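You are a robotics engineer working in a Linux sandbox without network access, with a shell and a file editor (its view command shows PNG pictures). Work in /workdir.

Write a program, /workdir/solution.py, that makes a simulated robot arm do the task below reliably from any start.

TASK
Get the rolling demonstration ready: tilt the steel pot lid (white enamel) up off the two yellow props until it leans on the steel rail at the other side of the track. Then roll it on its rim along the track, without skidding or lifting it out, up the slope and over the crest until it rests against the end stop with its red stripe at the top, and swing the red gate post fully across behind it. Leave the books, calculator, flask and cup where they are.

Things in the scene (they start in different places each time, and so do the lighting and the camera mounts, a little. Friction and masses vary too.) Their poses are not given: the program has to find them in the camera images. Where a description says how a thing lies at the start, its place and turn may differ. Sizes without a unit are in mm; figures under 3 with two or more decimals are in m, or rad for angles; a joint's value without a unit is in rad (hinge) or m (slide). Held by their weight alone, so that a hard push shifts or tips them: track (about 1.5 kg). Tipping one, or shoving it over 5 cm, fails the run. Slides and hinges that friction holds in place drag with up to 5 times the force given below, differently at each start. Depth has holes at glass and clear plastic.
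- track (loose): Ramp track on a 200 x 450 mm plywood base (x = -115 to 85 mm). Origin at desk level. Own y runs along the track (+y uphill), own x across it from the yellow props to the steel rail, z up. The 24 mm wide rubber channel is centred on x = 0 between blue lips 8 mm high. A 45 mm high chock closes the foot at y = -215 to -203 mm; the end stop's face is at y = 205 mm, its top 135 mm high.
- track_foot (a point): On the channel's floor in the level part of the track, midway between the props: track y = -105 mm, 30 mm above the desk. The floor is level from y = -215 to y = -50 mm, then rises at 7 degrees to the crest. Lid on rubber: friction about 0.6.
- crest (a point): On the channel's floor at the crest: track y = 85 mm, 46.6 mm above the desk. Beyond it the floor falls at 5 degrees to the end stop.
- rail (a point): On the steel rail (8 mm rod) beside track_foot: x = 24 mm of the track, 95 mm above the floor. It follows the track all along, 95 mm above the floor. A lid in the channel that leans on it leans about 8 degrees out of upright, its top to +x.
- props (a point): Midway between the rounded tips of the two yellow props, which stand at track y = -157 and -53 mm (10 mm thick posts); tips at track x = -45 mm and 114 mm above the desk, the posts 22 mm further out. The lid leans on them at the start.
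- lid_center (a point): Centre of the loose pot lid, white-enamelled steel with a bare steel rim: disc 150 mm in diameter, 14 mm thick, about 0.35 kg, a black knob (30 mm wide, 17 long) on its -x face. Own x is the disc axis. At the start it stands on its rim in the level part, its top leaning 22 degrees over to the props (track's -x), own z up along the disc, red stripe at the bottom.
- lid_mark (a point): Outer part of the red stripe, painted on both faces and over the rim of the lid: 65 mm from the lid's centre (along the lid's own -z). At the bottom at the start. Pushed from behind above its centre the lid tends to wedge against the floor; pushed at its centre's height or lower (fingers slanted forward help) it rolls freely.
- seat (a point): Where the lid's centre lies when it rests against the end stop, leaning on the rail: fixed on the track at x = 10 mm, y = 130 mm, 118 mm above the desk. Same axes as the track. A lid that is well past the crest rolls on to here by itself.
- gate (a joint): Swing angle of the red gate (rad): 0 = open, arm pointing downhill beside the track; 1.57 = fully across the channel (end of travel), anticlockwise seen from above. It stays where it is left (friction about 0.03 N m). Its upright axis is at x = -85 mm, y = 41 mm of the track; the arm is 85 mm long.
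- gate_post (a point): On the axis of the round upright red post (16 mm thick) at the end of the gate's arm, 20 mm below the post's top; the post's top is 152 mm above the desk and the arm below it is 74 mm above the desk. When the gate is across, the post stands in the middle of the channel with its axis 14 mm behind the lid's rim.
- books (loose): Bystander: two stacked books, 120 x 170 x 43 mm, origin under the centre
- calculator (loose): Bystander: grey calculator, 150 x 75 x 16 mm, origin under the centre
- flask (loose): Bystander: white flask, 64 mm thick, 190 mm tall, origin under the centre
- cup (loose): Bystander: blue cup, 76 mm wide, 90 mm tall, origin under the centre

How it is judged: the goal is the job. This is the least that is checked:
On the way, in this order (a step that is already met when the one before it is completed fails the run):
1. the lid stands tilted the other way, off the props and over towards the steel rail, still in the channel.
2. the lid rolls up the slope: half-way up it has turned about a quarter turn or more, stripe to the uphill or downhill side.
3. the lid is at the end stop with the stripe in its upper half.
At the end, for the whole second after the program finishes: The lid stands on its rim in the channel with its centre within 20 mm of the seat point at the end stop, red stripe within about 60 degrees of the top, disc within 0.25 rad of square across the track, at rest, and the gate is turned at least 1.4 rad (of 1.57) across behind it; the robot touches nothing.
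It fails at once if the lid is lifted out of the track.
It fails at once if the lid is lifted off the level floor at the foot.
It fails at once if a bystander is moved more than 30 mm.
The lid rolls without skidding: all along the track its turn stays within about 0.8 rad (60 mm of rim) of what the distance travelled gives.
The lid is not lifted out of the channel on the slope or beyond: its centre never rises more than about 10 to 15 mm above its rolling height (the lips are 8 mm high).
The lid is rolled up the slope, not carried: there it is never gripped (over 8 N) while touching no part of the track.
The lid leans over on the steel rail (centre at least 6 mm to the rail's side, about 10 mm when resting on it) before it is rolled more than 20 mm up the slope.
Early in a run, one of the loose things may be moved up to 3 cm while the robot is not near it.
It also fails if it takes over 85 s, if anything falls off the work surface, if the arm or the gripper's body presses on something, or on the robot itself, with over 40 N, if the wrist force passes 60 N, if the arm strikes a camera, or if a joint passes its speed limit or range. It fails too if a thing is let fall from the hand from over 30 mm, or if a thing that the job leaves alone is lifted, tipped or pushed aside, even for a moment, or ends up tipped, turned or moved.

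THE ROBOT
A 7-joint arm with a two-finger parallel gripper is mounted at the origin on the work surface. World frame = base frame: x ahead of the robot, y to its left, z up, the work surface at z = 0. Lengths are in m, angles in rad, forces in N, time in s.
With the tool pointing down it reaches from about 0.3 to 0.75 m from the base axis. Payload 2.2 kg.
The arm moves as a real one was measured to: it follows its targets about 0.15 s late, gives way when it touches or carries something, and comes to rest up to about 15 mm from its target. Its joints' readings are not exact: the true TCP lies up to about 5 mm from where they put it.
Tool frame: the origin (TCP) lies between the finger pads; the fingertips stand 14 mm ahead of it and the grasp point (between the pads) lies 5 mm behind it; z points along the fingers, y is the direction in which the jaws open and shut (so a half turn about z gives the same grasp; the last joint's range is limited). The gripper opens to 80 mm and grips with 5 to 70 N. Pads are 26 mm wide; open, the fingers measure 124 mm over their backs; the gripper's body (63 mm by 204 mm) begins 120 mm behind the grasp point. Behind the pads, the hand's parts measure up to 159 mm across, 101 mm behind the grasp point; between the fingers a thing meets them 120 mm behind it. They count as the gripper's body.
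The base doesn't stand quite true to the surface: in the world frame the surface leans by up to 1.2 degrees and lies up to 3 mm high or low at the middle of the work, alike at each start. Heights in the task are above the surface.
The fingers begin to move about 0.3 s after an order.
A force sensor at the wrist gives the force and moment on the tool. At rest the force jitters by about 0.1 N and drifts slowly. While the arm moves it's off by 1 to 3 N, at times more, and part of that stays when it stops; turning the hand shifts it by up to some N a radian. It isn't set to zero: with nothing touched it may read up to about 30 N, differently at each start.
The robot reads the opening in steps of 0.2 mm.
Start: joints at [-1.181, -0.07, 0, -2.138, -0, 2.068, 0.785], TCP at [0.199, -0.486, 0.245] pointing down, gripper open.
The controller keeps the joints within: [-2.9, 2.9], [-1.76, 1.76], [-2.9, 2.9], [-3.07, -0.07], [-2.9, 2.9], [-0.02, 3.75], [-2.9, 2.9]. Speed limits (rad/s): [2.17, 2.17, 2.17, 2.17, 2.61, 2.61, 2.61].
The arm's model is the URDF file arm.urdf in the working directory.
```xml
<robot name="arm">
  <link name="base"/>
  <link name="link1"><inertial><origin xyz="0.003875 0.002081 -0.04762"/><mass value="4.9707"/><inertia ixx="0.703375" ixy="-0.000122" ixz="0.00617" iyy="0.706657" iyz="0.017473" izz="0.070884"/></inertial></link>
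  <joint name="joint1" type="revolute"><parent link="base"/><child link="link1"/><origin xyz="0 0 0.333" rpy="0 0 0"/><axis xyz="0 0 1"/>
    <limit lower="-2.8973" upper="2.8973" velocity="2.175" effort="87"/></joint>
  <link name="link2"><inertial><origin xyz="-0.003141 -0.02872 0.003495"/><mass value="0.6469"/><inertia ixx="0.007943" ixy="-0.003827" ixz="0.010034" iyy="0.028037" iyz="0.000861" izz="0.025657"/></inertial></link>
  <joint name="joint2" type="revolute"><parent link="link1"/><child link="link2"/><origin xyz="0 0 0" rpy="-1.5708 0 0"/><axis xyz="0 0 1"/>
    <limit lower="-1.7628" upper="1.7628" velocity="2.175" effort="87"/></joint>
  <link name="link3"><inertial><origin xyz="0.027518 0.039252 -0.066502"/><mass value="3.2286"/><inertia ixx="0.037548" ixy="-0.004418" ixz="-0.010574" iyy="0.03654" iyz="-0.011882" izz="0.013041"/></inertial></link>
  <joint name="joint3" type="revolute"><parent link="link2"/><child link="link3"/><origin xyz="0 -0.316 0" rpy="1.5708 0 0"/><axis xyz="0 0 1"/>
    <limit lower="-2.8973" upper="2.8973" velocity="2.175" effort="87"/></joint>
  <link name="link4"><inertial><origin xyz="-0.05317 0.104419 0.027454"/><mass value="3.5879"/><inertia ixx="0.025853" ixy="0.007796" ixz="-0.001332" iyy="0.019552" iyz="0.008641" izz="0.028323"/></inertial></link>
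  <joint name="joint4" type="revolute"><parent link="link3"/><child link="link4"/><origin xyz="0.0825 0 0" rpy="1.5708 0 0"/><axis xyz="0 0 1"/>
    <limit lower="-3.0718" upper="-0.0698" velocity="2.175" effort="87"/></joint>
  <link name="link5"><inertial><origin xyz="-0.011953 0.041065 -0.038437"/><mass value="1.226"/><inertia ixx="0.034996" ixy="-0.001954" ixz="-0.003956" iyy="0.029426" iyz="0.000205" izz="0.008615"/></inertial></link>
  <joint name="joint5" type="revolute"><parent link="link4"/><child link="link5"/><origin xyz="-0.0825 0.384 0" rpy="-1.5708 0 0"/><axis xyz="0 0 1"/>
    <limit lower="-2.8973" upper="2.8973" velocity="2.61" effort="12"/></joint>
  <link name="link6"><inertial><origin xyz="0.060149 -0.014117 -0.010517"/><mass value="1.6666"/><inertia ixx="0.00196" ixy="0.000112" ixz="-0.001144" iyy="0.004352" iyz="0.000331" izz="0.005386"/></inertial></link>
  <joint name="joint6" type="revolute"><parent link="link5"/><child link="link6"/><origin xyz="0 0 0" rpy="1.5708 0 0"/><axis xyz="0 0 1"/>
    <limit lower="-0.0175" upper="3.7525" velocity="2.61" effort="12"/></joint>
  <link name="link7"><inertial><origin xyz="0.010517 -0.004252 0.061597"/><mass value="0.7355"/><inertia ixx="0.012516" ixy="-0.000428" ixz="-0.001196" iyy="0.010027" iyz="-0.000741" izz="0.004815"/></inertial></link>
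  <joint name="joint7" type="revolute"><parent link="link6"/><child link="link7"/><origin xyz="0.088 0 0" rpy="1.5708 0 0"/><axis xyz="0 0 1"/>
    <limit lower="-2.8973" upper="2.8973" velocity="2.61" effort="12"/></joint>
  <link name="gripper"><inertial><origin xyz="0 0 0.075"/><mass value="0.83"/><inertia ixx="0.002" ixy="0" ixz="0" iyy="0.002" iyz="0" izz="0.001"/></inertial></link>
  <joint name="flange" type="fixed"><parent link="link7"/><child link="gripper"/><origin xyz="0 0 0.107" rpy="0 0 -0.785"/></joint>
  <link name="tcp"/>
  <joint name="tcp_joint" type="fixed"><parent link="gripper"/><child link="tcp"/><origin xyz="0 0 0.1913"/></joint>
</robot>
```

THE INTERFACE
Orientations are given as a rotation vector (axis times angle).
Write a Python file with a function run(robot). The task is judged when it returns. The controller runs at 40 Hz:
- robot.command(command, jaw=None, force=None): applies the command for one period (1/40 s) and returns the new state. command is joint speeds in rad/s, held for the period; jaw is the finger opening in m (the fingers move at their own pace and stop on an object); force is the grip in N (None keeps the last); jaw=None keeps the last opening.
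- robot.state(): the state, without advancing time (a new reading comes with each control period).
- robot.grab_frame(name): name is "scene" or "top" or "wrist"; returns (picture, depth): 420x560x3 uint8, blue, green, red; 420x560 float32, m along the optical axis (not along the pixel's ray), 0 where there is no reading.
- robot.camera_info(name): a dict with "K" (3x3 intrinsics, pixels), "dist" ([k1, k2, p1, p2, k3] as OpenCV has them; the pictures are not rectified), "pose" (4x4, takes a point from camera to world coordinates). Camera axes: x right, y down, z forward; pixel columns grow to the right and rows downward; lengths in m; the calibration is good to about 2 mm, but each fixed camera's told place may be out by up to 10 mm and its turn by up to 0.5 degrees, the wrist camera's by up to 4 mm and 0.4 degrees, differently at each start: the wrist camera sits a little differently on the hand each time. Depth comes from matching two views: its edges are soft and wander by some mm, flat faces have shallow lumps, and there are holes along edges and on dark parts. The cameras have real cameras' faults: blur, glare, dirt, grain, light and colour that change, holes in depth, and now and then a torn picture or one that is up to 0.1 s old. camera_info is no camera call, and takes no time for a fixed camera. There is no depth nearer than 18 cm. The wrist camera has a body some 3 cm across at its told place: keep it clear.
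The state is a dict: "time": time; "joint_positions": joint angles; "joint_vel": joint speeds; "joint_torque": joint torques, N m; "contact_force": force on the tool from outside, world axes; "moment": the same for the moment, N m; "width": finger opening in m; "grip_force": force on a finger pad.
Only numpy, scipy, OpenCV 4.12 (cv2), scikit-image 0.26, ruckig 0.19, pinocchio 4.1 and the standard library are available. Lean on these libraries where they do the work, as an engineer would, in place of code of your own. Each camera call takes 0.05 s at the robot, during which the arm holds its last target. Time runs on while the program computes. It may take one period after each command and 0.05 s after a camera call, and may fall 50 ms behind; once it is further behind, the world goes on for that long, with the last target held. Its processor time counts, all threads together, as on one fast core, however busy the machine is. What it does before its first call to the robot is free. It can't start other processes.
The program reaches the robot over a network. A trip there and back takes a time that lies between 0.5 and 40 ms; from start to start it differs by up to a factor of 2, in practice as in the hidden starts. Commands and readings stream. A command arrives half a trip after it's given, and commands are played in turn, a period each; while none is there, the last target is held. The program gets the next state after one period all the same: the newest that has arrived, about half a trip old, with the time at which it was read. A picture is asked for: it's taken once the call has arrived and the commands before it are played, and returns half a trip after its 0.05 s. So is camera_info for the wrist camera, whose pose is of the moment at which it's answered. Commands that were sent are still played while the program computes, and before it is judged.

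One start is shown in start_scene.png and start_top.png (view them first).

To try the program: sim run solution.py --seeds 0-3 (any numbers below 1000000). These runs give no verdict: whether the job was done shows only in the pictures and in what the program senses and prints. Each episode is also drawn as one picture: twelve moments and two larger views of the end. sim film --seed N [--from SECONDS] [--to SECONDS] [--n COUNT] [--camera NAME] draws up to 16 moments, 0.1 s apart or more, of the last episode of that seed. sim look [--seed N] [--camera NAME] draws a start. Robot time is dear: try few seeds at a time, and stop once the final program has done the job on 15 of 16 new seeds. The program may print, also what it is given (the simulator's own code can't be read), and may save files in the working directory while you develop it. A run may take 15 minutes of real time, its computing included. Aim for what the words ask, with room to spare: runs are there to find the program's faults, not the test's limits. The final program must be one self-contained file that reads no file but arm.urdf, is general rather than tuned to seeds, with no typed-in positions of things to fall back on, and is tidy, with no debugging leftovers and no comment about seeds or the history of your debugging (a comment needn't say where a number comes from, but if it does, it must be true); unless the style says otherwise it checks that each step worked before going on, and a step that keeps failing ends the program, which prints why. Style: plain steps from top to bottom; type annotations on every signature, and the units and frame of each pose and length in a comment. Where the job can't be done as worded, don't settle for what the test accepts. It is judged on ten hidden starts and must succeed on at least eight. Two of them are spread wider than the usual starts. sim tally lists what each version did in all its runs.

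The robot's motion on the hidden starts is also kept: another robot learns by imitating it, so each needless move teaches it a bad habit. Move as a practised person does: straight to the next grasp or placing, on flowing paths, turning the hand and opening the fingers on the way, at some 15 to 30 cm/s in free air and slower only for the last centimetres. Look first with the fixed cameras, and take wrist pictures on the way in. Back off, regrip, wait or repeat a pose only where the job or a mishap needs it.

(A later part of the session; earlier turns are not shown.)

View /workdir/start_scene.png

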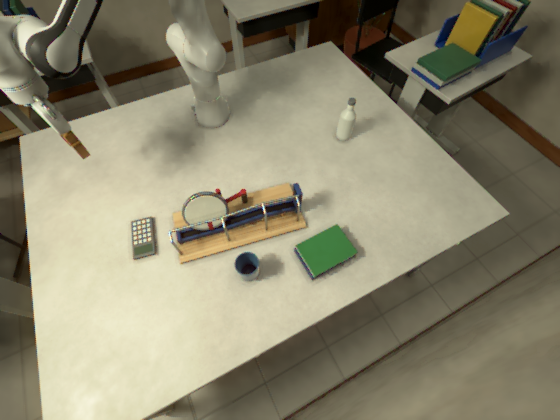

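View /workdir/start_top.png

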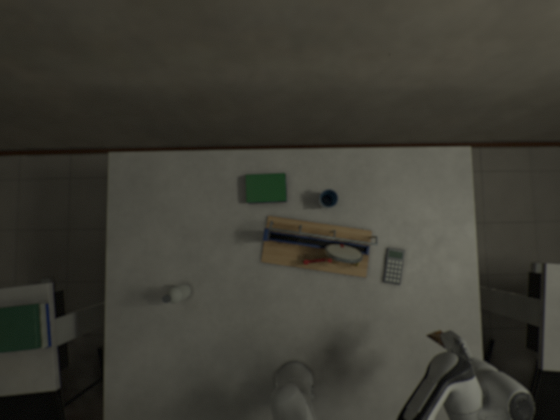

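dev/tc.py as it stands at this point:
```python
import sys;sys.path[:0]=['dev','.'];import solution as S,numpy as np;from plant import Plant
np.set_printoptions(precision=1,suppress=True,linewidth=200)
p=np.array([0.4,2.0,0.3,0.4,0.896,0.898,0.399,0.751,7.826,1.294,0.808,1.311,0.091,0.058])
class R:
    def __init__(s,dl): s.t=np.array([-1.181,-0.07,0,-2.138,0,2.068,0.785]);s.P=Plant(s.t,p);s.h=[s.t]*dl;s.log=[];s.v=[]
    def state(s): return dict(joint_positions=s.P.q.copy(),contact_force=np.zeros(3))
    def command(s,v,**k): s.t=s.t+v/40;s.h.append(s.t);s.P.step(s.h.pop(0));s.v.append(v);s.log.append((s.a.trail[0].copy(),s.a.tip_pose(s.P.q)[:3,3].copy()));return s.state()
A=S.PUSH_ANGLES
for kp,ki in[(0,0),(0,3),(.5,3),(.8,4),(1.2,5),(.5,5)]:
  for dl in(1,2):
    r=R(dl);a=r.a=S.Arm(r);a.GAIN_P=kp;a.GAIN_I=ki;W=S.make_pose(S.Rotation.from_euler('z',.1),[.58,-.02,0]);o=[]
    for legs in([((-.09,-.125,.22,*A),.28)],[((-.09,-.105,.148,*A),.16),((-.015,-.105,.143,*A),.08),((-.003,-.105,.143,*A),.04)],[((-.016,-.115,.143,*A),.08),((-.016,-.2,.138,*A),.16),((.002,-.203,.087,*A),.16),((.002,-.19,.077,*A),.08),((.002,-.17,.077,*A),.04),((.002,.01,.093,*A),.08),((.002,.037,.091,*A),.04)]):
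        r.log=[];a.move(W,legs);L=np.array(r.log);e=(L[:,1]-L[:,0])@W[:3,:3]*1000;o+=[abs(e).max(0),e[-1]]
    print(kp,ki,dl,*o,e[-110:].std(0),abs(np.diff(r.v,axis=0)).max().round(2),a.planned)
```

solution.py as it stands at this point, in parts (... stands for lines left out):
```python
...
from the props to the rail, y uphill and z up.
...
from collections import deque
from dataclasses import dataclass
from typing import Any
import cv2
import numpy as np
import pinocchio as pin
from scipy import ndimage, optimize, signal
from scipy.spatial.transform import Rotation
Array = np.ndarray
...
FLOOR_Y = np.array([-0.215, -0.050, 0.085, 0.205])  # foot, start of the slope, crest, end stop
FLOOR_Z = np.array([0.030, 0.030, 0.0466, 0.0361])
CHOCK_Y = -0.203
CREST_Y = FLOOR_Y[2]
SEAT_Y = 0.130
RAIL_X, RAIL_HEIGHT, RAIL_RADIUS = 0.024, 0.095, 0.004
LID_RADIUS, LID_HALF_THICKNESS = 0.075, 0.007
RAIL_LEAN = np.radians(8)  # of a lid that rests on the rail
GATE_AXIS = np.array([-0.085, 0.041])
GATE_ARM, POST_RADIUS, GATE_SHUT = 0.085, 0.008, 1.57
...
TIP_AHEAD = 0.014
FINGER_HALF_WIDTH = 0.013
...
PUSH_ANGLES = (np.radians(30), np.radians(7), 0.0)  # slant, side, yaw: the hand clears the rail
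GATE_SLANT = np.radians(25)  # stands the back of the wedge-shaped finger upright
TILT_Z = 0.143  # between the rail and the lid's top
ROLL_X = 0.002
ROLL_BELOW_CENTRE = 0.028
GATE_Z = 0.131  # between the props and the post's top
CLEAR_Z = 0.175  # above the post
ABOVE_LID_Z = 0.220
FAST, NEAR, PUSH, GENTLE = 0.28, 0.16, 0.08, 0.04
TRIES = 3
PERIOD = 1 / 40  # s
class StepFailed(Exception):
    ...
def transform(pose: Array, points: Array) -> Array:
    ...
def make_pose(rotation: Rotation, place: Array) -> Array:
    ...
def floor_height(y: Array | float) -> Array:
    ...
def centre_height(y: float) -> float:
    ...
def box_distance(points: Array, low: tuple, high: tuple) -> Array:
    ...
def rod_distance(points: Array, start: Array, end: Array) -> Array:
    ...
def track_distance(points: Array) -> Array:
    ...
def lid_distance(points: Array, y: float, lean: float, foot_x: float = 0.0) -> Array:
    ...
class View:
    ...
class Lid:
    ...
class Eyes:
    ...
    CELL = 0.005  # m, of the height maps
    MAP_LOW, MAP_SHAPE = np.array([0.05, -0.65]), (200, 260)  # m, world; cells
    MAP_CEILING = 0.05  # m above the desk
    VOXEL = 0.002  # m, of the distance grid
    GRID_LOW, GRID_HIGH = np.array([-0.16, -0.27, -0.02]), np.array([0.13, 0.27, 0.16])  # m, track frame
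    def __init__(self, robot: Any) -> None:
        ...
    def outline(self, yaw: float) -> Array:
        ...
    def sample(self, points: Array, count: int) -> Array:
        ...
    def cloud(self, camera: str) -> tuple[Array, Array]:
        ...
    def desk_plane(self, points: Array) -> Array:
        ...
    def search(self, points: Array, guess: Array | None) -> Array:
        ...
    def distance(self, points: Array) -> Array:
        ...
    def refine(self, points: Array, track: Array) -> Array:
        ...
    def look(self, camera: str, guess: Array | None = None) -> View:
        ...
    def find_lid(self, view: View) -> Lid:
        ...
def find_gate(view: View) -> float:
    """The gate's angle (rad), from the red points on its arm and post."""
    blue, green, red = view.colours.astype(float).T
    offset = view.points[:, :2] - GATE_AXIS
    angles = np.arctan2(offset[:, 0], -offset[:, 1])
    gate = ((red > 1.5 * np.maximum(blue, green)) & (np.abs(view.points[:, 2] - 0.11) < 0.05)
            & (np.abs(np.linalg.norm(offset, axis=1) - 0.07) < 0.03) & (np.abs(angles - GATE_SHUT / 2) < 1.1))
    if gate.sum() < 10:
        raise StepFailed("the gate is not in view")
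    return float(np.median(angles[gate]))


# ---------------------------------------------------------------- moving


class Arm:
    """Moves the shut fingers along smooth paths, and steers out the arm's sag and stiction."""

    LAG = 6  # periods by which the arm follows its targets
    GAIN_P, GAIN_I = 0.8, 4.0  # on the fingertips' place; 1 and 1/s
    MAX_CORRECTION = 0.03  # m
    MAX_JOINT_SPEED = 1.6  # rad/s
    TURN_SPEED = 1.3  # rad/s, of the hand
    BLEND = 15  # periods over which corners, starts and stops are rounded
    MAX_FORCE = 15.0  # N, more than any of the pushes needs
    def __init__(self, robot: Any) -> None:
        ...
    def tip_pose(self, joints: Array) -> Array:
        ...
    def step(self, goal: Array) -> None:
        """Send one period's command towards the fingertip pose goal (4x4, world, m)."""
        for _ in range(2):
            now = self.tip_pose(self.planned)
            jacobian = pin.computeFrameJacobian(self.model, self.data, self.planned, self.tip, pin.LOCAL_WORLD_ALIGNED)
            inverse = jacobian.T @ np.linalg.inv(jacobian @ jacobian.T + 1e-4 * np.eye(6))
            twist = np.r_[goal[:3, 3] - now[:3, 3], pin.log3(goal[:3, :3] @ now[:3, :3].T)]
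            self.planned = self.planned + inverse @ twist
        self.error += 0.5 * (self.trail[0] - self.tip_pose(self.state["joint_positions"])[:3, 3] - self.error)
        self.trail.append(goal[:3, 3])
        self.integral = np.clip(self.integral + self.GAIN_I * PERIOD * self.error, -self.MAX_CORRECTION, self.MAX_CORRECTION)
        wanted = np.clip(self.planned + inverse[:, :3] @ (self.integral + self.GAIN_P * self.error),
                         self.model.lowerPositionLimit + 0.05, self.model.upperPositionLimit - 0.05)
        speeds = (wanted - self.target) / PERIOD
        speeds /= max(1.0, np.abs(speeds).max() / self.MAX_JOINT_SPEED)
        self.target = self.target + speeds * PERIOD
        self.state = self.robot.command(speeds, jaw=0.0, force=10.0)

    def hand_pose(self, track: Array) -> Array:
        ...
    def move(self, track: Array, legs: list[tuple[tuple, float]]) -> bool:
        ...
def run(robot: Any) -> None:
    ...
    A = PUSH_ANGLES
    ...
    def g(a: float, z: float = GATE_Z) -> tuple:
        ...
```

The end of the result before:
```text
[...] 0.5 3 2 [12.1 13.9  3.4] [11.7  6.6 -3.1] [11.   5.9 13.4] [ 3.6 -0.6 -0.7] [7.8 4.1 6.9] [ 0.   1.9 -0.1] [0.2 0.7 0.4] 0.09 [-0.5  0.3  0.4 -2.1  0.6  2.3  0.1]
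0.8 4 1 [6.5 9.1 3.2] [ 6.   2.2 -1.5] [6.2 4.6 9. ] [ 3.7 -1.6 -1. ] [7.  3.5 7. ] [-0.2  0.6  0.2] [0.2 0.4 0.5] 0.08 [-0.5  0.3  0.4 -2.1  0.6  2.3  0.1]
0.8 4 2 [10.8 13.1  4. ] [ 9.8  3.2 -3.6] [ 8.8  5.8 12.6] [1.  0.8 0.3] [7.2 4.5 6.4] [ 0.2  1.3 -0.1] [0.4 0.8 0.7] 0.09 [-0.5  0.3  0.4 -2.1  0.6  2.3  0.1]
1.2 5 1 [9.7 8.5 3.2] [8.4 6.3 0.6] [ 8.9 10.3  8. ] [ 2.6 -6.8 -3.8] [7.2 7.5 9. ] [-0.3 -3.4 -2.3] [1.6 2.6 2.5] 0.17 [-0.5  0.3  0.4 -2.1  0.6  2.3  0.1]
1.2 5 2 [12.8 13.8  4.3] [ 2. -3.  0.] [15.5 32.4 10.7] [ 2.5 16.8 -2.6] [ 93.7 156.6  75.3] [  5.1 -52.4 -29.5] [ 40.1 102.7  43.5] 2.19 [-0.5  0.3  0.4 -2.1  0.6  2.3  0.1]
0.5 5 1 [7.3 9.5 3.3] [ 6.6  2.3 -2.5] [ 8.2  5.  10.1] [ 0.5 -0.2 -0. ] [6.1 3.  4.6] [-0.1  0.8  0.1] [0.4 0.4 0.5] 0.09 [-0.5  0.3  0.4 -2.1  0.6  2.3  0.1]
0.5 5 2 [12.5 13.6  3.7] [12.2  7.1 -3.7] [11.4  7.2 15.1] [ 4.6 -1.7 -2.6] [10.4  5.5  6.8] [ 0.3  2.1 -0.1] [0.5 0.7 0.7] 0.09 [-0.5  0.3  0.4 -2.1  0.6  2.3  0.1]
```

```bash
cd /workdir; python - <<'E'
s=open('solution.py').read()
s=s.replace("""        self.error += 0.5 * (self.trail[0] - self.tip_pose(self.state["joint_positions"])[:3, 3] - self.error)
        self.trail.append(goal[:3, 3])
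        self.integral = np.clip(self.integral + self.GAIN_I * PERIOD * self.error, -self.MAX_CORRECTION, self.MAX_CORRECTION)
""","""        error = self.trail[0] - self.tip_pose(self.state["joint_positions"])[:3, 3]
        velocity = (self.trail[1] - self.trail[0]) / PERIOD
        error -= velocity * (error @ velocity) / (velocity @ velocity + self.LATE_SPEED ** 2)  # being late is no fault
        self.trail.append(goal[:3, 3])
        self.error += 0.5 * (error - self.error)
        self.integral = np.clip(self.integral + self.GAIN_I * PERIOD * self.error, -self.MAX_CORRECTION, self.MAX_CORRECTION)
""").replace("    MAX_CORRECTION =","    LATE_SPEED = 0.05  # m/s, above which an error along the path is put down to the lag\n    MAX_CORRECTION =").replace("0.8, 4.0","0.5, 3.0")
open('solution.py','w').write(s)
s=open('dev/tc.py').read()
s=s.replace("for kp,ki in[(0,0),(0,3),(.5,3),(.8,4),(1.2,5),(.5,5)]:","for kp,ki,ls,lag in[(.5,3,.05,6),(.5,3,.02,6),(.5,4,.03,6),(.5,3,.03,7),(.3,2,.03,6)]:").replace("in(1,2):","in(0,1,2):").replace("r=R(dl);","S.Arm.LAG=lag;S.Arm.LATE_SPEED=ls;r=R(dl);").replace("print(kp,ki,","print(kp,ki,ls,lag,").replace(",a.planned)",")")
open('dev/tc.py','w').write(s)
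E
python dev/tc.py
```

```text
0.5 3 0.05 6 0 [5.7 6.5 3.2] [ 0.3 -2.  -1.1] [6.7 3.3 7.2] [ 2.6 -0.6 -0.4] [6.1 3.9 3.9] [-0.2 -0.3  0. ] [0.2 0.7 0.4] 0.08
0.5 3 0.05 6 1 [10.3 11.   3.2] [ 1.4 -1.4 -1.5] [ 7.3  2.5 10.9] [ 3.6 -0.6 -0.6] [7.3 4.  5.4] [-0.1  0.7  0. ] [0.3 1.2 0.4] 0.08
0.5 3 0.05 6 2 [14.9 15.6  3.1] [ 2.4 -0.8 -2. ] [ 7.9  1.8 14.8] [ 4.7 -0.6 -0.7] [8.4 6.3 7.6] [-0.   1.8 -0. ] [0.3 1.8 0.5] 0.08
0.5 3 0.02 6 0 [5.9 6.5 3.2] [-0.3 -2.6 -1.1] [6.6 3.2 7.4] [ 2.9 -0.5 -0.4] [6.4 3.9 4. ] [-0.2 -1.1  0.1] [0.2 0.6 0.4] 0.08
0.5 3 0.02 6 1 [11.1 11.2  3.2] [ 0.  -2.6 -1.4] [ 7.   2.5 11.4] [ 3.5 -0.5 -0.5] [7.5 5.5 5.1] [-0.2 -0.6  0. ] [0.3 1.3 0.5] 0.08
0.5 3 0.02 6 2 [16.2 15.9  3.1] [ 0.3 -2.6 -1.8] [ 8.2  2.4 15.3] [ 3.9 -0.5 -0.6] [8.5 7.7 8.1] [-0.1  0.1 -0. ] [0.3 2.1 0.5] 0.08
0.5 4 0.03 6 0 [5.7 6.5 3.1] [-0.2 -2.2 -0.8] [6.3 3.5 7.3] [ 3.2 -0.7 -0.6] [6.1 3.6 6. ] [-0.2 -0.4  0.1] [0.3 0.9 0.3] 0.08
0.5 4 0.03 6 1 [10.5 11.1  3.1] [ 0.4 -1.9 -1.1] [ 6.9  2.7 11.3] [ 4.  -0.7 -0.8] [7.2 5.3 7.4] [-0.2  0.5  0.1] [0.4 1.5 0.4] 0.08
0.5 4 0.03 6 2 [15.3 15.8  3.1] [ 1.  -1.8 -1.6] [ 7.9  1.6 15.2] [ 5.2 -0.8 -0.6] [8.8 7.9 8.9] [ 0.   1.5 -0. ] [0.5 2.2 0.6] 0.08
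0.5 3 0.03 7 0 [3.4 4.5 3.3] [-0.9 -2.7 -0.8] [6.5 4.2 3.9] [ 2.3 -0.5 -0.3] [5.1 4.9 4.2] [-0.2 -1.4  0.1] [0.2 0.4 0.3] 0.09
0.5 3 0.03 7 1 [5.9 6.6 3.3] [-0.2 -2.6 -1.1] [6.9 3.7 7.3] [ 3.1 -0.6 -0.5] [6.3 4.  4.7] [-0.2 -0.7  0. ] [0.3 0.8 0.4] 0.08
0.5 3 0.03 7 2 [10.9 11.2  3.3] [ 0.4 -2.4 -1.5] [ 7.4  3.  11.3] [ 3.9 -0.6 -0.6] [7.4 5.2 6. ] [-0.2  0.3  0. ] [0.3 1.5 0.4] 0.08
0.3 2 0.03 6 0 [6.  6.6 3.4] [-0.  -2.8 -1.8] [7.5 3.3 7.5] [ 2.5 -0.2 -0. ] [6.5 4.6 3.6] [-0.2 -1.1 -0. ] [0.2 0.6 0.5] 0.08
0.3 2 0.03 6 1 [11.1 11.2  3.3] [ 0.5 -2.8 -2.3] [ 7.8  2.7 11.3] [ 3.1 -0.2 -0.2] [7.7 5.  4.7] [-0.2 -0.2 -0.1] [0.2 1.3 0.6] 0.08
0.3 2 0.03 6 2 [16.3 15.9  3.3] [ 0.8 -2.8 -2.7] [ 8.9  2.6 15.3] [ 3.7 -0.3 -0.3] [8.9 6.8 8.4] [-0.1  0.6 -0.2] [0.2 2.1 0.6] 0.08
```

```bash
cd /workdir; sed -i 's/LAG = 6 /LAG = 7 /; s/0.5, 3.0/0.5, 3.5/; s/LATE_SPEED = 0.05/LATE_SPEED = 0.04/' solution.py
cat > dev/wrap.txt <<'E'

import pickle as _p, zlib as _z
_run = run
class _W:
    def __init__(s, r): s.r=r; s.log=[]; s.frames=[]
    def state(s): return s.r.state()
    def command(s, v, **k):
        st=s.r.command(v, **k); s.log.append((np.array(v), st)); return st
    def grab_frame(s, n):
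        f=s.r.grab_frame(n); s.frames.append([n,f,None,len(s.log)]); return f
    def camera_info(s, n):
        i=s.r.camera_info(n); s.frames[-1][2]=i; return i
def run(robot):
    w=_W(robot); tracks=[]; mv=Arm.move
    def move(self, track, *a, **k):
        tracks.append((len(w.log), track)); return mv(self, track, *a, **k)
    Arm.move=move
    fl=Eyes.find_lid
    def find_lid(self, *a):
        l=fl(self,*a); print(f'  [{w.frames[-1][0]}] lid y {l.y*1000:.0f} lean {np.degrees(l.lean):.1f}'); return l
    Eyes.find_lid=find_lid
    global find_gate
    fg=find_gate
    def find_gate(*a):
        g=fg(*a); print(f'  gate {g:.2f}'); return g
    try: _run(w)
    finally:
        n=f'/workdir/dev/r_{_z.crc32(w.frames[0][1][0].tobytes()):08x}.pkl'; print(n)
        _p.dump(dict(log=w.log, frames=w.frames, tracks=tracks), open(n,'wb'))
E
cat solution.py dev/wrap.txt > dev/try.py; sim run dev/try.py --seeds 0
```

```text
seed 0: ran (17.38 s, 0.67 s of it while the program computed)
  peaks (forces smoothed over 0.04 s; joint_speed as a share of its limit): {'wrist_N': 5.58, 'joint_speed': 0.51}
  printed:
      [wrist] lid y -94 lean -21.7
      gate 0.20
    Lid(y=np.float64(-0.09370882064961479), lean=np.float64(-0.3795012139266133)) 0.197089052272353
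    True
      [scene] lid y -90 lean 5.3
    Lid(y=np.float64(-0.09011893514086071), lean=np.float64(0.0925309287445306))
    True
      [scene] lid y 105 lean -10.9
    Lid(y=np.float64(0.10488693666486394), lean=np.float64(-0.19041389215971513))
    True
      [wrist] lid y 129 lean -0.2
      gate 1.50
    Lid(y=np.float64(0.12898091325698016), lean=np.float64(-0.0027685643516658213)) 1.503823173902687
    /workdir/dev/r_8fb6b5f5.pkl
seed 0 drawn, picture: /workdir/pics/film_5_0.png
1 run
```

View /workdir/pics/film_5_0.png

```bash
cd /workdir; sim film --seed 0 --from 4 --to 12 --n 16 --camera wrist; cat > dev/an.py <<'E'
import sys;sys.path[:0]=['dev','.'];import solution as S,pickle,numpy as np,cv2
np.set_printoptions(precision=1,suppress=True,linewidth=200)
d=pickle.load(open(sys.argv[1],'rb'));L=d['log']
class R:
    def state(s): return L[0][1]
a=S.Arm(R());W=d['tracks'][1][1];Wi=np.linalg.inv(W);qt=L[0][1]['joint_positions']+np.cumsum([l[0] for l in L],0)/40
f0=L[d['tracks'][1][0]][1]['contact_force'];st=[t[0] for t in d['tracks']]
for i in range(len(L)):
    if i%int(sys.argv[2])==0 or i in st:
        s=L[i][1];T=Wi@a.tip_pose(s['joint_positions']);print('*' if i in st else ' ',i,round(s['time'],2),T[:3,3]*1000,(Wi@a.tip_pose(qt[i])-T)[:3,3]*1000,S.Rotation.from_matrix(T[:3,:3]*(1,-1,-1)).as_euler('xyz',True),(s['contact_force']-f0)@W[:3,:3])
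F=[f[1][0] for f in d['frames']];F+=[F[0]*0]*(-len(F)%3)
cv2.imwrite('dev/o.png',np.vstack([np.hstack(F[i:i+3]) for i in range(0,len(F),3)]))
E
python dev/an.py dev/r_8fb6b5f5.pkl 5
```

View /workdir/dev/o.png

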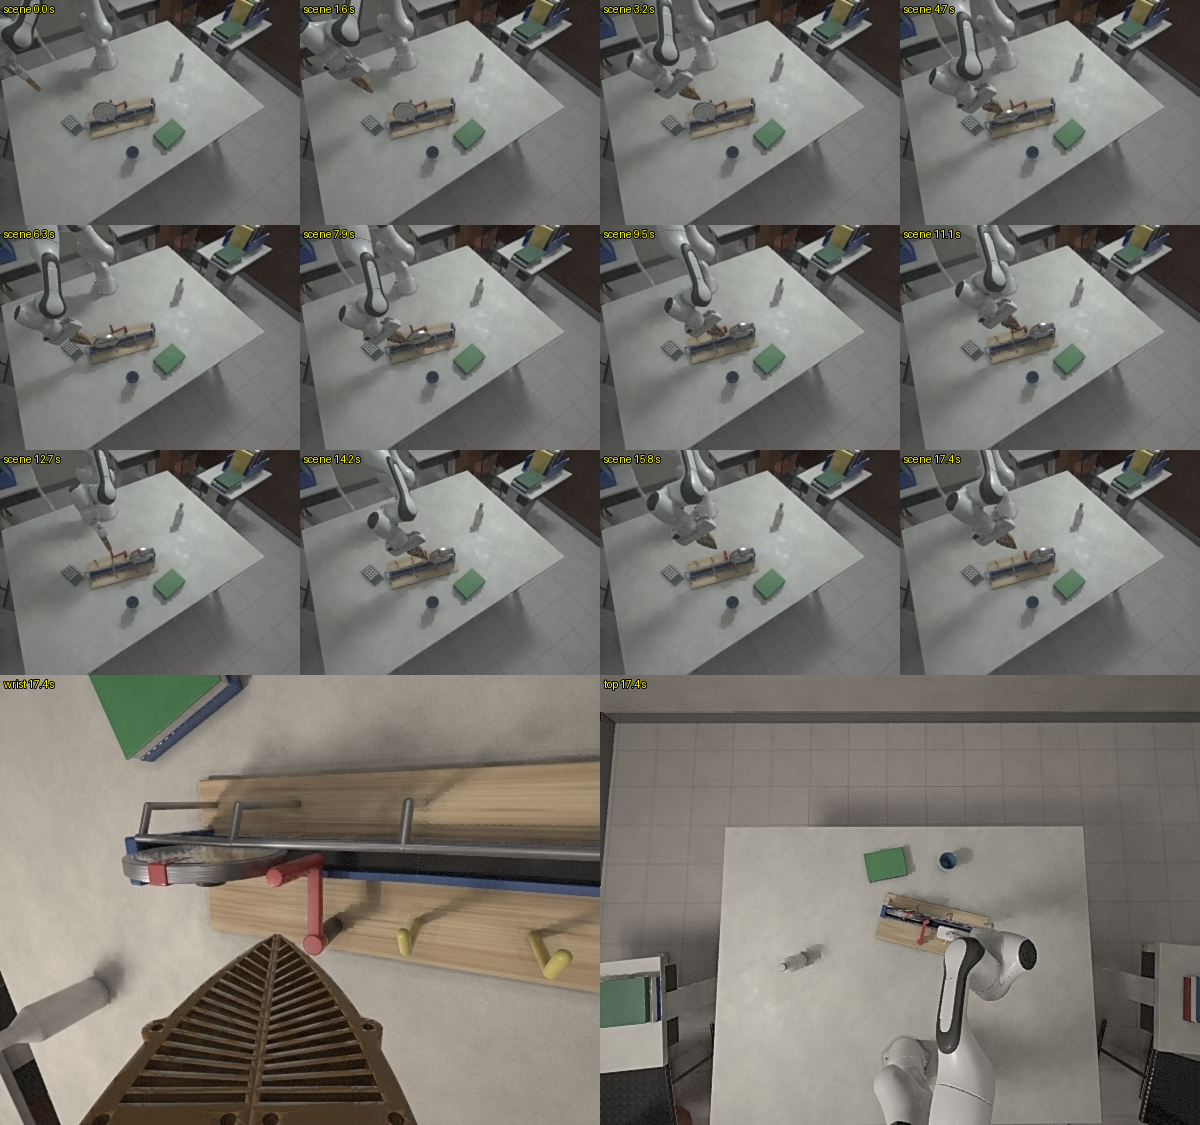

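```text
picture: /workdir/pics/part_0_0.png
* 0 0.41 [-245.1 -429.9  225.7] [ 0.  0. -0.] [ -1.    1.1 -55.4] [ 2.3  1.2 -0.1]
  5 0.53 [-245.1 -429.9  225.7] [ 0.7  1.3 -0. ] [ -1.    1.  -55.4] [ 2.3  1.3 -0.2]
  10 0.66 [-245.1 -429.8  225.7] [ 7.8 15.  -0.3] [ -1.    1.1 -55.4] [2.1 1.  0.1]
  15 0.78 [-241.8 -425.   223.6] [19.4 38.8  1.6] [ -0.8   1.3 -54.5] [ 0.5 -0.2  0.3]
  20 0.91 [-227.7 -402.8  219.9] [20.3 48.4  7.3] [  1.2   1.8 -51.1] [ 1.8 -0.3 -1.5]
  25 1.03 [-209.7 -370.3  220.9] [16.5 48.1  7.9] [  4.1   1.7 -46.1] [2.4 2.  0.3]
  30 1.16 [-194.9 -337.6  224.9] [17.  47.   1.9] [  7.    0.8 -40.8] [2.  1.7 0.4]
  35 1.28 [-181.9 -305.6  225.7] [21.1 45.5 -2. ] [ 10.1  -0.3 -35.5] [-0.1  1.2  0.8]
  40 1.41 [-166.9 -274.1  222. ] [24.  44.1  0.7] [ 13.1  -1.1 -30.1] [ 0.1  2.1 -0.4]
  45 1.53 [-149.3 -244.   219. ] [23.1 45.   4.7] [ 15.9  -2.2 -24.8] [-0.1  1.3 -0.9]
  50 1.66 [-133.1 -212.7  220.1] [23.2 44.7  3.2] [ 18.7  -3.3 -19.5] [0.9 0.8 0.8]
  55 1.78 [-118.8 -180.7  220.7] [25.7 41.7  1.1] [ 21.5  -4.2 -14.2] [-1.6  1.   0.1]
  60 1.91 [-103.  -150.4  219.8] [20.9 28.   0.8] [24.2 -5.  -9. ] [0.6 0.7 0.5]
  65 2.03 [ -88.5 -129.   217.1] [8.  9.5 3.9] [26.3 -5.6 -4.9] [1.6 2.1 0.2]
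  70 2.16 [ -81.8 -123.6  214.2] [0.4 6.7 9. ] [27.3 -5.7 -3.1] [ 0.1  0.1 -0.6]
* 74 2.41 [ -81.1 -121.6  217.1] [-1.7  6.3  7.9] [28.  -5.6 -2.2] [0. 0. 0.]
  75 2.43 [ -81.1 -121.5  217.3] [-1.9  6.   7.2] [28.  -5.6 -2.2] [-0.1  0.2  0.1]
  80 2.56 [ -81.3 -121.1  217.5] [-2.6  6.4  5. ] [28.  -5.6 -2.1] [-0.1  0.   0.2]
  85 2.68 [ -81.7 -120.7  217.4] [-3.9 10.5 -5.2] [28.1 -5.6 -2. ] [ 0.1 -0.1  0.3]
  90 2.81 [ -85.  -117.7  213.6] [ -2.2  14.3 -19.6] [28.5 -5.4 -1.8] [ 0.6 -0.7  1. ]
  95 2.93 [ -92.7 -108.2  201.5] [  7.9   9.5 -27.5] [29.5 -4.9 -1.1] [-0.4  0.5  1. ]
  100 3.06 [ -94.2 -100.2  182.3] [ 14.1   4.1 -26.2] [29.8 -4.9 -0.6] [-0.1  0.5  1.1]
  105 3.18 [-90.8 -95.9 162.3] [ 17.4   0.5 -14.5] [29.8 -5.1 -0.2] [-0.4 -0.1 -0.6]
  110 3.31 [-85.3 -94.8 147.9] [19.9  0.5 -2.5] [29.8 -5.3 -0. ] [ 0.1 -0.3 -1.1]
  115 3.43 [-77.9 -94.7 143.7] [23.   1.3  2.1] [29.7 -5.5  0.1] [-0.7 -0.1 -0. ]
  120 3.56 [-67.7 -93.9 146. ] [23.1  0.7 -1.6] [29.5 -6.1  0.6] [-0.3 -0.8 -0.1]
  125 3.68 [-57.8 -93.1 147.7] [23.5 -0.6 -6. ] [29.4 -6.6  1. ] [-0.9  0.   1.2]
  130 3.81 [-47.9 -93.1 145.8] [23.9 -1.  -5.8] [29.4 -6.8  1.2] [-0.4 -0.2  0.4]
  135 3.93 [-37.3 -93.5 142.5] [23.5 -0.6 -1.9] [29.5 -6.9  1.1] [-1.1  0.2 -0.4]
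  140 4.06 [-25.9 -93.6 141.5] [20.3 -0.5  0.5] [29.7 -7.   1. ] [-0.1 -0.1  0.6]
  145 4.18 [-14.7 -93.6 142.8] [14.6 -0.5 -0.5] [29.7 -7.2  0.8] [ 0.4 -0.6  0.2]
  150 4.31 [ -6.7 -93.7 143.8] [10.  -0.5 -2.1] [29.8 -7.4  0.7] [ 0.2  0.  -0.1]
  155 4.43 [ -2.4 -93.8 143.2] [ 6.1 -0.3 -1.9] [29.8 -7.4  0.6] [-0.2  0.1  0.1]
  160 4.56 [ -1.1 -93.9 142.2] [ 3.7 -0.1 -0.4] [29.9 -7.4  0.5] [-2.7  0.1  2.1]
  165 4.68 [ -1.1 -93.9 142.2] [ 3.  -0.   0.2] [29.9 -7.4  0.5] [-3.  -0.1  2.8]
* 166 4.96 [ -1.1 -93.9 142.2] [ 2.8 -0.   0.3] [29.9 -7.4  0.5] [-2.9 -0.   2.5]
  170 5.06 [ -1.1 -93.9 142.2] [ 2.  -0.1  0.6] [29.9 -7.4  0.5] [-2.9 -0.   2.3]
  175 5.18 [ -1.1 -93.9 142.2] [-1.5 -2.   0.9] [29.9 -7.4  0.5] [-2.9 -0.1  2.3]
  180 5.31 [ -1.1 -94.1 142.2] [-8.5 -8.   1.2] [29.9 -7.4  0.5] [-2.3  0.9  2.1]
  185 5.43 [ -2.9 -97.8 141.1] [-11.9 -17.3   2.4] [29.9 -7.2  0.1] [0.2 0.8 0.1]
  190 5.56 [  -6.2 -110.7  140.2] [-14.1 -22.7   3.5] [29.7 -7.2 -0.9] [0.4 0.8 1.1]
  195 5.68 [ -13.  -129.5  139.3] [ -9.5 -24.3   4.1] [29.3 -7.4 -1.4] [0.3 0.8 0.5]
  200 5.81 [ -19.8 -150.2  141.5] [  0.8 -22.6  -0.6] [29.  -7.6 -1.7] [-0.4  0.   0.4]
  205 5.93 [ -20.3 -169.4  144. ] [  7.8 -13.8 -16.2] [28.8 -7.9 -1.9] [-0.  -0.   1.7]
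  210 6.06 [ -15.6 -181.5  137.2] [  9.2  -2.4 -28.3] [28.8 -7.9 -1.9] [ 0.  -0.9  1.7]
  215 6.18 [ -13.  -181.6  118.4] [ 12.8  -4.9 -25.3] [29.8 -7.1 -1.4] [-0.3 -0.2  1. ]
  220 6.31 [  -9.8 -181.6   98.2] [ 16.1  -3.7 -14.2] [30.4 -6.4 -1.1] [-1.  -0.7 -0.5]
  225 6.43 [  -2.8 -182.4   85.5] [12.2  3.2 -6.9] [30.6 -6.2 -0.9] [-0.4 -0.7 -0.6]
  230 6.56 [   3.  -178.4   80. ] [ 5.1  6.  -2.8] [30.6 -6.3 -0.4] [-0.4 -1.3 -0.2]
  235 6.68 [   5.5 -171.7   78.4] [ 0.3  4.8 -1.9] [30.7 -6.3  0.2] [0.6 0.4 0.7]
  240 6.81 [   5.9 -168.    77. ] [-2.4  6.9 -0.7] [30.6 -6.3  0.5] [-0.1 -0.7  0.4]
  245 6.93 [   3.9 -164.3   73.9] [-1.2 11.7  4. ] [30.7 -6.1  0.6] [-0.1 -0.6  0.7]
  250 7.06 [   2.7 -157.9   72.7] [ 0.2 15.5  7.8] [30.7 -6.   1. ] [-0.5 -1.3  0.6]
  255 7.18 [   3.3 -147.9   75.4] [-0.8 15.8  6.1] [30.7 -6.2  1.5] [-0.3 -0.6  0.9]
  260 7.31 [   3.5 -136.2   78.6] [-1.9 14.3  2.1] [30.6 -6.2  1.7] [ 0.2 -0.3  0.8]
  265 7.43 [   2.5 -126.1   78.7] [-1.1 14.3  1.8] [30.5 -6.3  1.7] [-0.2 -1.7  1.5]
  270 7.56 [   2.  -118.8   78.1] [-0.4 17.4  3.6] [30.3 -6.4  1.6] [-0.1 -2.6  1.8]
  275 7.68 [   2.4 -110.1   79. ] [-0.9 19.2  4.3] [30.2 -6.5  1.5] [-0.8 -3.5  2.2]
  280 7.81 [  3.  -99.3  80.8] [-2.1 18.9  3.4] [30.2 -6.5  1.5] [ 0.2 -2.7  1.9]
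  285 7.93 [  2.7 -87.8  82.2] [-2.2 17.7  2.9] [30.3 -6.5  1.6] [-0.3 -1.8  2.2]
  290 8.06 [  1.7 -76.9  82.8] [-1.1 16.9  3.6] [30.3 -6.4  1.6] [-0.2 -2.2  1.6]
  295 8.18 [  1.4 -66.9  83.6] [-0.2 16.9  4.4] [30.3 -6.4  1.6] [-0.5 -2.5  1.9]
  300 8.31 [  1.8 -56.8  85.3] [-0.4 16.9  4. ] [30.3 -6.4  1.6] [-0.5 -2.8  1.9]
  305 8.43 [  2.1 -46.1  86.9] [-0.8 16.3  3.5] [30.3 -6.4  1.6] [-0.5 -2.8  1.7]
  310 8.56 [  2.1 -35.5  87.9] [-1.  15.7  3.8] [30.3 -6.4  1.6] [-0.1 -2.4  1.7]
  315 8.68 [  2.1 -25.5  88.8] [-1.  15.6  4.3] [30.3 -6.4  1.6] [-0.  -2.6  1.2]
  320 8.81 [  2.1 -15.7  90.2] [-1.1 15.9  4.3] [30.3 -6.4  1.6] [-0.  -2.2  1.3]
  325 8.93 [ 2.1 -5.7 91.8] [-1.1 15.3  3.6] [30.3 -6.4  1.6] [-1.  -2.6  1.9]
  330 9.06 [ 1.7  4.6 93. ] [-0.7 11.9  2.5] [30.3 -6.4  1.6] [-0.7 -1.7  1.2]
  335 9.18 [ 0.5 15.1 92.6] [1.3 6.1 2.7] [30.5 -6.3  1.7] [-0.2  0.1  0.6]
  340 9.31 [ 0.3 21.  91.6] [2.5 4.  3.9] [30.4 -6.2  1.8] [-0.2 -0.1  0.1]
  345 9.43 [ 1.2 23.8 91.7] [2.  5.9 3.9] [30.4 -6.2  1.7] [-0.3 -0.2  0.5]
  350 9.56 [ 2.  27.4 92. ] [1.  7.4 3.1] [30.5 -6.2  1.6] [ 0.  -0.4  0.2]
  355 9.68 [ 2.3 32.9 91.7] [0.4 4.9 3. ] [30.5 -6.2  1.7] [ 0.2 -0.4  0.5]
  360 9.81 [ 2.  37.5 90.9] [0.6 0.3 3.9] [30.5 -6.2  1.7] [-0.1  0.   0.3]
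  365 9.93 [ 1.8 38.3 90.6] [ 1.  -1.4  4.6] [30.4 -6.2  1.7] [-0.5 -0.4  0.4]
* 369 10.28 [ 2.5 37.8 91.4] [ 0.2 -1.1  3.9] [30.3 -6.4  1.6] [-0.  -0.   0.4]
  370 10.31 [ 2.5 37.8 91.4] [ 0.1 -1.1  3.8] [30.3 -6.4  1.6] [-0.1 -0.2  0.3]
  375 10.43 [ 2.5 37.8 91.4] [-0.5 -1.9  5.2] [30.3 -6.3  1.6] [ 0.  -0.2  0.4]
  380 10.56 [ 2.4 37.7 91.6] [-2.8 -5.6 15.5] [30.3 -6.4  1.6] [-0.2  0.2  0.1]
  385 10.68 [ 4.6 34.9 95.9] [-9.7 -8.5 29. ] [30.  -6.8  1.3] [ 0.3  0.4 -0.1]
  390 10.81 [  7.7  27.8 110. ] [-21.6  -5.4  33.4] [29.7 -7.6  0.7] [ 0.2 -1.  -0.3]
  395 10.93 [  3.7  22.4 131.3] [-28.4  -4.9  27.1] [29.9 -8.   0.4] [ 0.8 -0.9 -0.2]
  400 11.06 [ -6.4  17.6 150.6] [-29.2  -7.3  14.6] [29.9 -7.9 -0.6] [0.9 0.5 1.3]
  405 11.18 [-21.3  11.1 160.2] [-23.7  -8.3   9.3] [29.4 -6.8 -4.2] [-0.2 -0.1  0. ]
  410 11.31 [-36.8   7.4 164.2] [-16.4 -15.6   9.8] [ 29.3  -4.9 -10.8] [ 0.1 -0.3  0.5]
  415 11.43 [-46.9  -0.3 167.8] [-15.3 -18.6  10.2] [ 28.6  -3.8 -19.3] [ 0.8  0.4 -1. ]
  420 11.56 [-55.6 -10.8 172.4] [-17.3 -16.4   8.9] [ 27.8  -2.8 -28.4] [0.4 0.3 0.7]
  425 11.68 [-65.3 -19.1 176. ] [-19.1 -15.4   8. ] [ 27.1  -1.7 -37.5] [ 1.6 -0.1  1.5]
  430 11.81 [-76.1 -24.5 178.4] [-18.6 -18.1   8. ] [ 26.2  -0.6 -46.6] [1.4 0.8 0.7]
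  435 11.93 [-87.2 -30.6 180.9] [-13.5 -18.2  -0.6] [ 25.3   0.3 -55.6] [3.5 1.1 0.6]
  440 12.06 [-97.3 -37.7 180.3] [ -4.7 -13.2 -17.5] [ 24.6   0.7 -62.9] [2.2 2.1 1.1]
  445 12.18 [-105.3  -42.9  169.1] [  7.   -7.3 -25. ] [ 24.3   0.6 -66.7] [2.8 1.7 1.2]
  450 12.31 [-109.3  -46.9  152.3] [ 22.6  -0.8 -16.6] [ 24.1   0.7 -68.9] [ 2.   1.1 -0. ]
  455 12.43 [-103.7  -47.4  139.7] [27.4  3.2 -5. ] [ 23.9   0.6 -69.7] [ 1.8  1.3 -0.3]
  460 12.56 [-90.6 -44.  135.3] [23.7  1.5 -4.1] [ 24.    0.5 -69.4] [3.  2.3 0.4]
  465 12.68 [-78.9 -41.2 133.3] [21.8 -0.7 -3. ] [ 24.2   0.6 -69.1] [2.9 1.  0.2]
  470 12.81 [-68.9 -38.8 132. ] [21.8 -1.  -1.8] [ 24.4   0.7 -68.2] [1.5 0.3 0.6]
  475 12.93 [-57.6 -38.3 132.4] [19.7  2.7 -2.7] [ 24.9  -0.  -64.9] [1.2 1.1 0.5]
  480 13.06 [-46.7 -35.8 132.5] [16.7  7.2 -3.5] [ 24.9  -0.5 -59.3] [1.1 1.5 1. ]
  485 13.18 [-36.6 -31.  132.3] [13.3 10.2 -3.8] [ 24.9  -0.6 -52.9] [1.  0.9 1.6]
  490 13.31 [-27.3 -24.8 132.1] [ 9.6 12.7 -4. ] [ 24.9  -0.7 -46.3] [ 1.5 -0.3  0.7]
  495 13.43 [-20.1 -16.9 131.2] [ 6.9 13.9 -3.2] [ 24.8  -0.8 -39.5] [ 0.7 -0.2  1.4]
  500 13.56 [-14.4  -8.  130.4] [ 5.2 14.  -1.9] [ 24.6  -0.9 -32.7] [ 0.9 -0.4  0.3]
  505 13.68 [ -9.8   0.2 130.5] [ 3.9 15.3 -1.6] [ 24.5  -0.9 -25.9] [ 1.5 -0.2  0.2]
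  510 13.81 [ -6.5   7.8 130.7] [ 2.5 16.2 -1.7] [ 24.4  -0.8 -19.1] [ 0.2 -1.7  0.5]
  515 13.93 [ -3.1  17.  130.7] [-0.3 13.3 -1.6] [ 24.4  -0.8 -12.8] [ 0.4 -1.5  0.7]
  520 14.06 [ -0.9  25.6 130.3] [-2.8  9.4 -1. ] [24.4 -0.8 -7.8] [0.5 0.1 1.3]
  525 14.18 [ -0.5  31.  129.9] [-3.7  5.7 -0.1] [24.4 -0.8 -3.9] [ 0.4 -3.3  1.3]
  530 14.31 [ -0.4  30.5 130. ] [-4.3  7.5  0.3] [24.1 -0.9 -1.5] [ 0.4 -3.2  0.5]
  535 14.43 [ -0.4  30.4 130. ] [-4.9  9.3  0.8] [24.1 -1.  -0.6] [ 0.8 -4.   0.4]
* 538 14.59 [ -0.5  30.5 130. ] [-5.2 10.   1.1] [24.  -1.1 -0.3] [ 1.2 -4.8  0.3]
  540 14.64 [ -0.5  30.5 130. ] [-5.4 10.5  1.2] [24.  -1.1 -0.3] [ 1.3 -5.   0.2]
  545 14.77 [ -0.5  30.6 130. ] [-6.2 10.5  2.6] [24.  -1.1 -0.3] [ 1.4 -5.4  0.3]
  550 14.89 [ -0.5  30.6 130. ] [-7.7  6.6  7.7] [24.  -1.1 -0.3] [ 1.3 -5.6  0.4]
  555 15.02 [ -0.4  30.2 130.4] [-10.1   0.4  16.1] [24.  -0.9 -0.9] [ 0.5 -2.4 -1.2]
  560 15.14 [ -1.7  29.8 134.5] [-12.   -5.8  25.9] [24.4 -0.3 -3.6] [-0.7  0.7 -0.7]
  565 15.27 [ -3.2  24.2 146.9] [-14.8  -8.5  30.5] [24.3 -0.5 -5.9] [ 0.   0.7 -0.6]
  570 15.39 [ -7.9  15.9 165.6] [-14.7  -6.3  30.6] [24.2 -0.7 -6.2] [ 0.6 -0.4  0.5]
  575 15.52 [-13.1  10.2 186.6] [-12.6  -4.9  26.8] [24.5 -0.7 -5.5] [-0.9 -0.4  0.4]
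  580 15.64 [-16.4   7.2 206.4] [-11.   -5.4  14.1] [24.8 -0.8 -3.8] [ 1.1 -0.1  0.8]
  585 15.77 [-18.9   4.4 218.3] [-9.1 -4.8  2.7] [24.9 -0.8 -2.3] [0.2 0.1 1.5]
  590 15.89 [-21.2   2.  219.7] [-6.4 -3.3  1.6] [24.9 -0.7 -1.7] [-0.1  0.2 -0.3]
```

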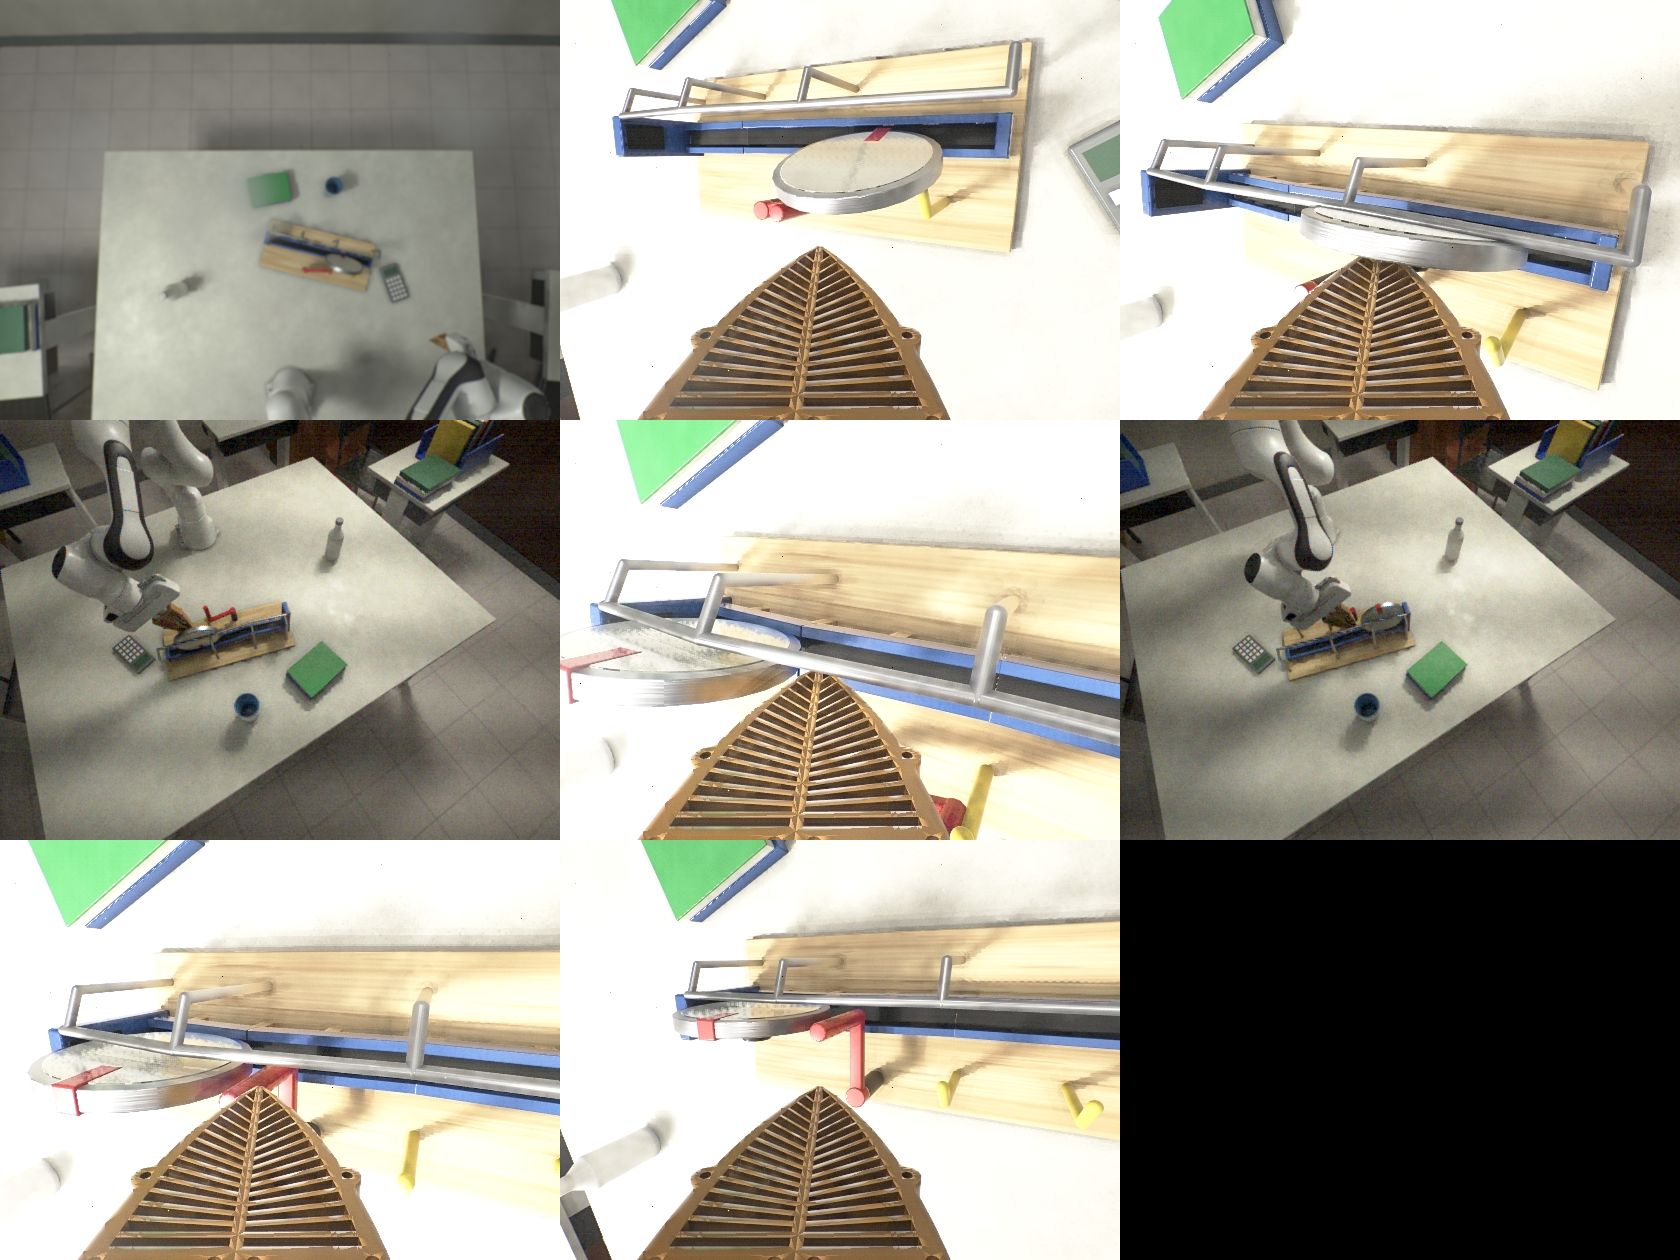

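```bash
cd /workdir; sim film --seed 0 --from 5 --to 11 --n 16 --camera wrist
```

View /workdir/pics/part_0_0.png

```text
picture: /workdir/pics/part_1_0.png
```

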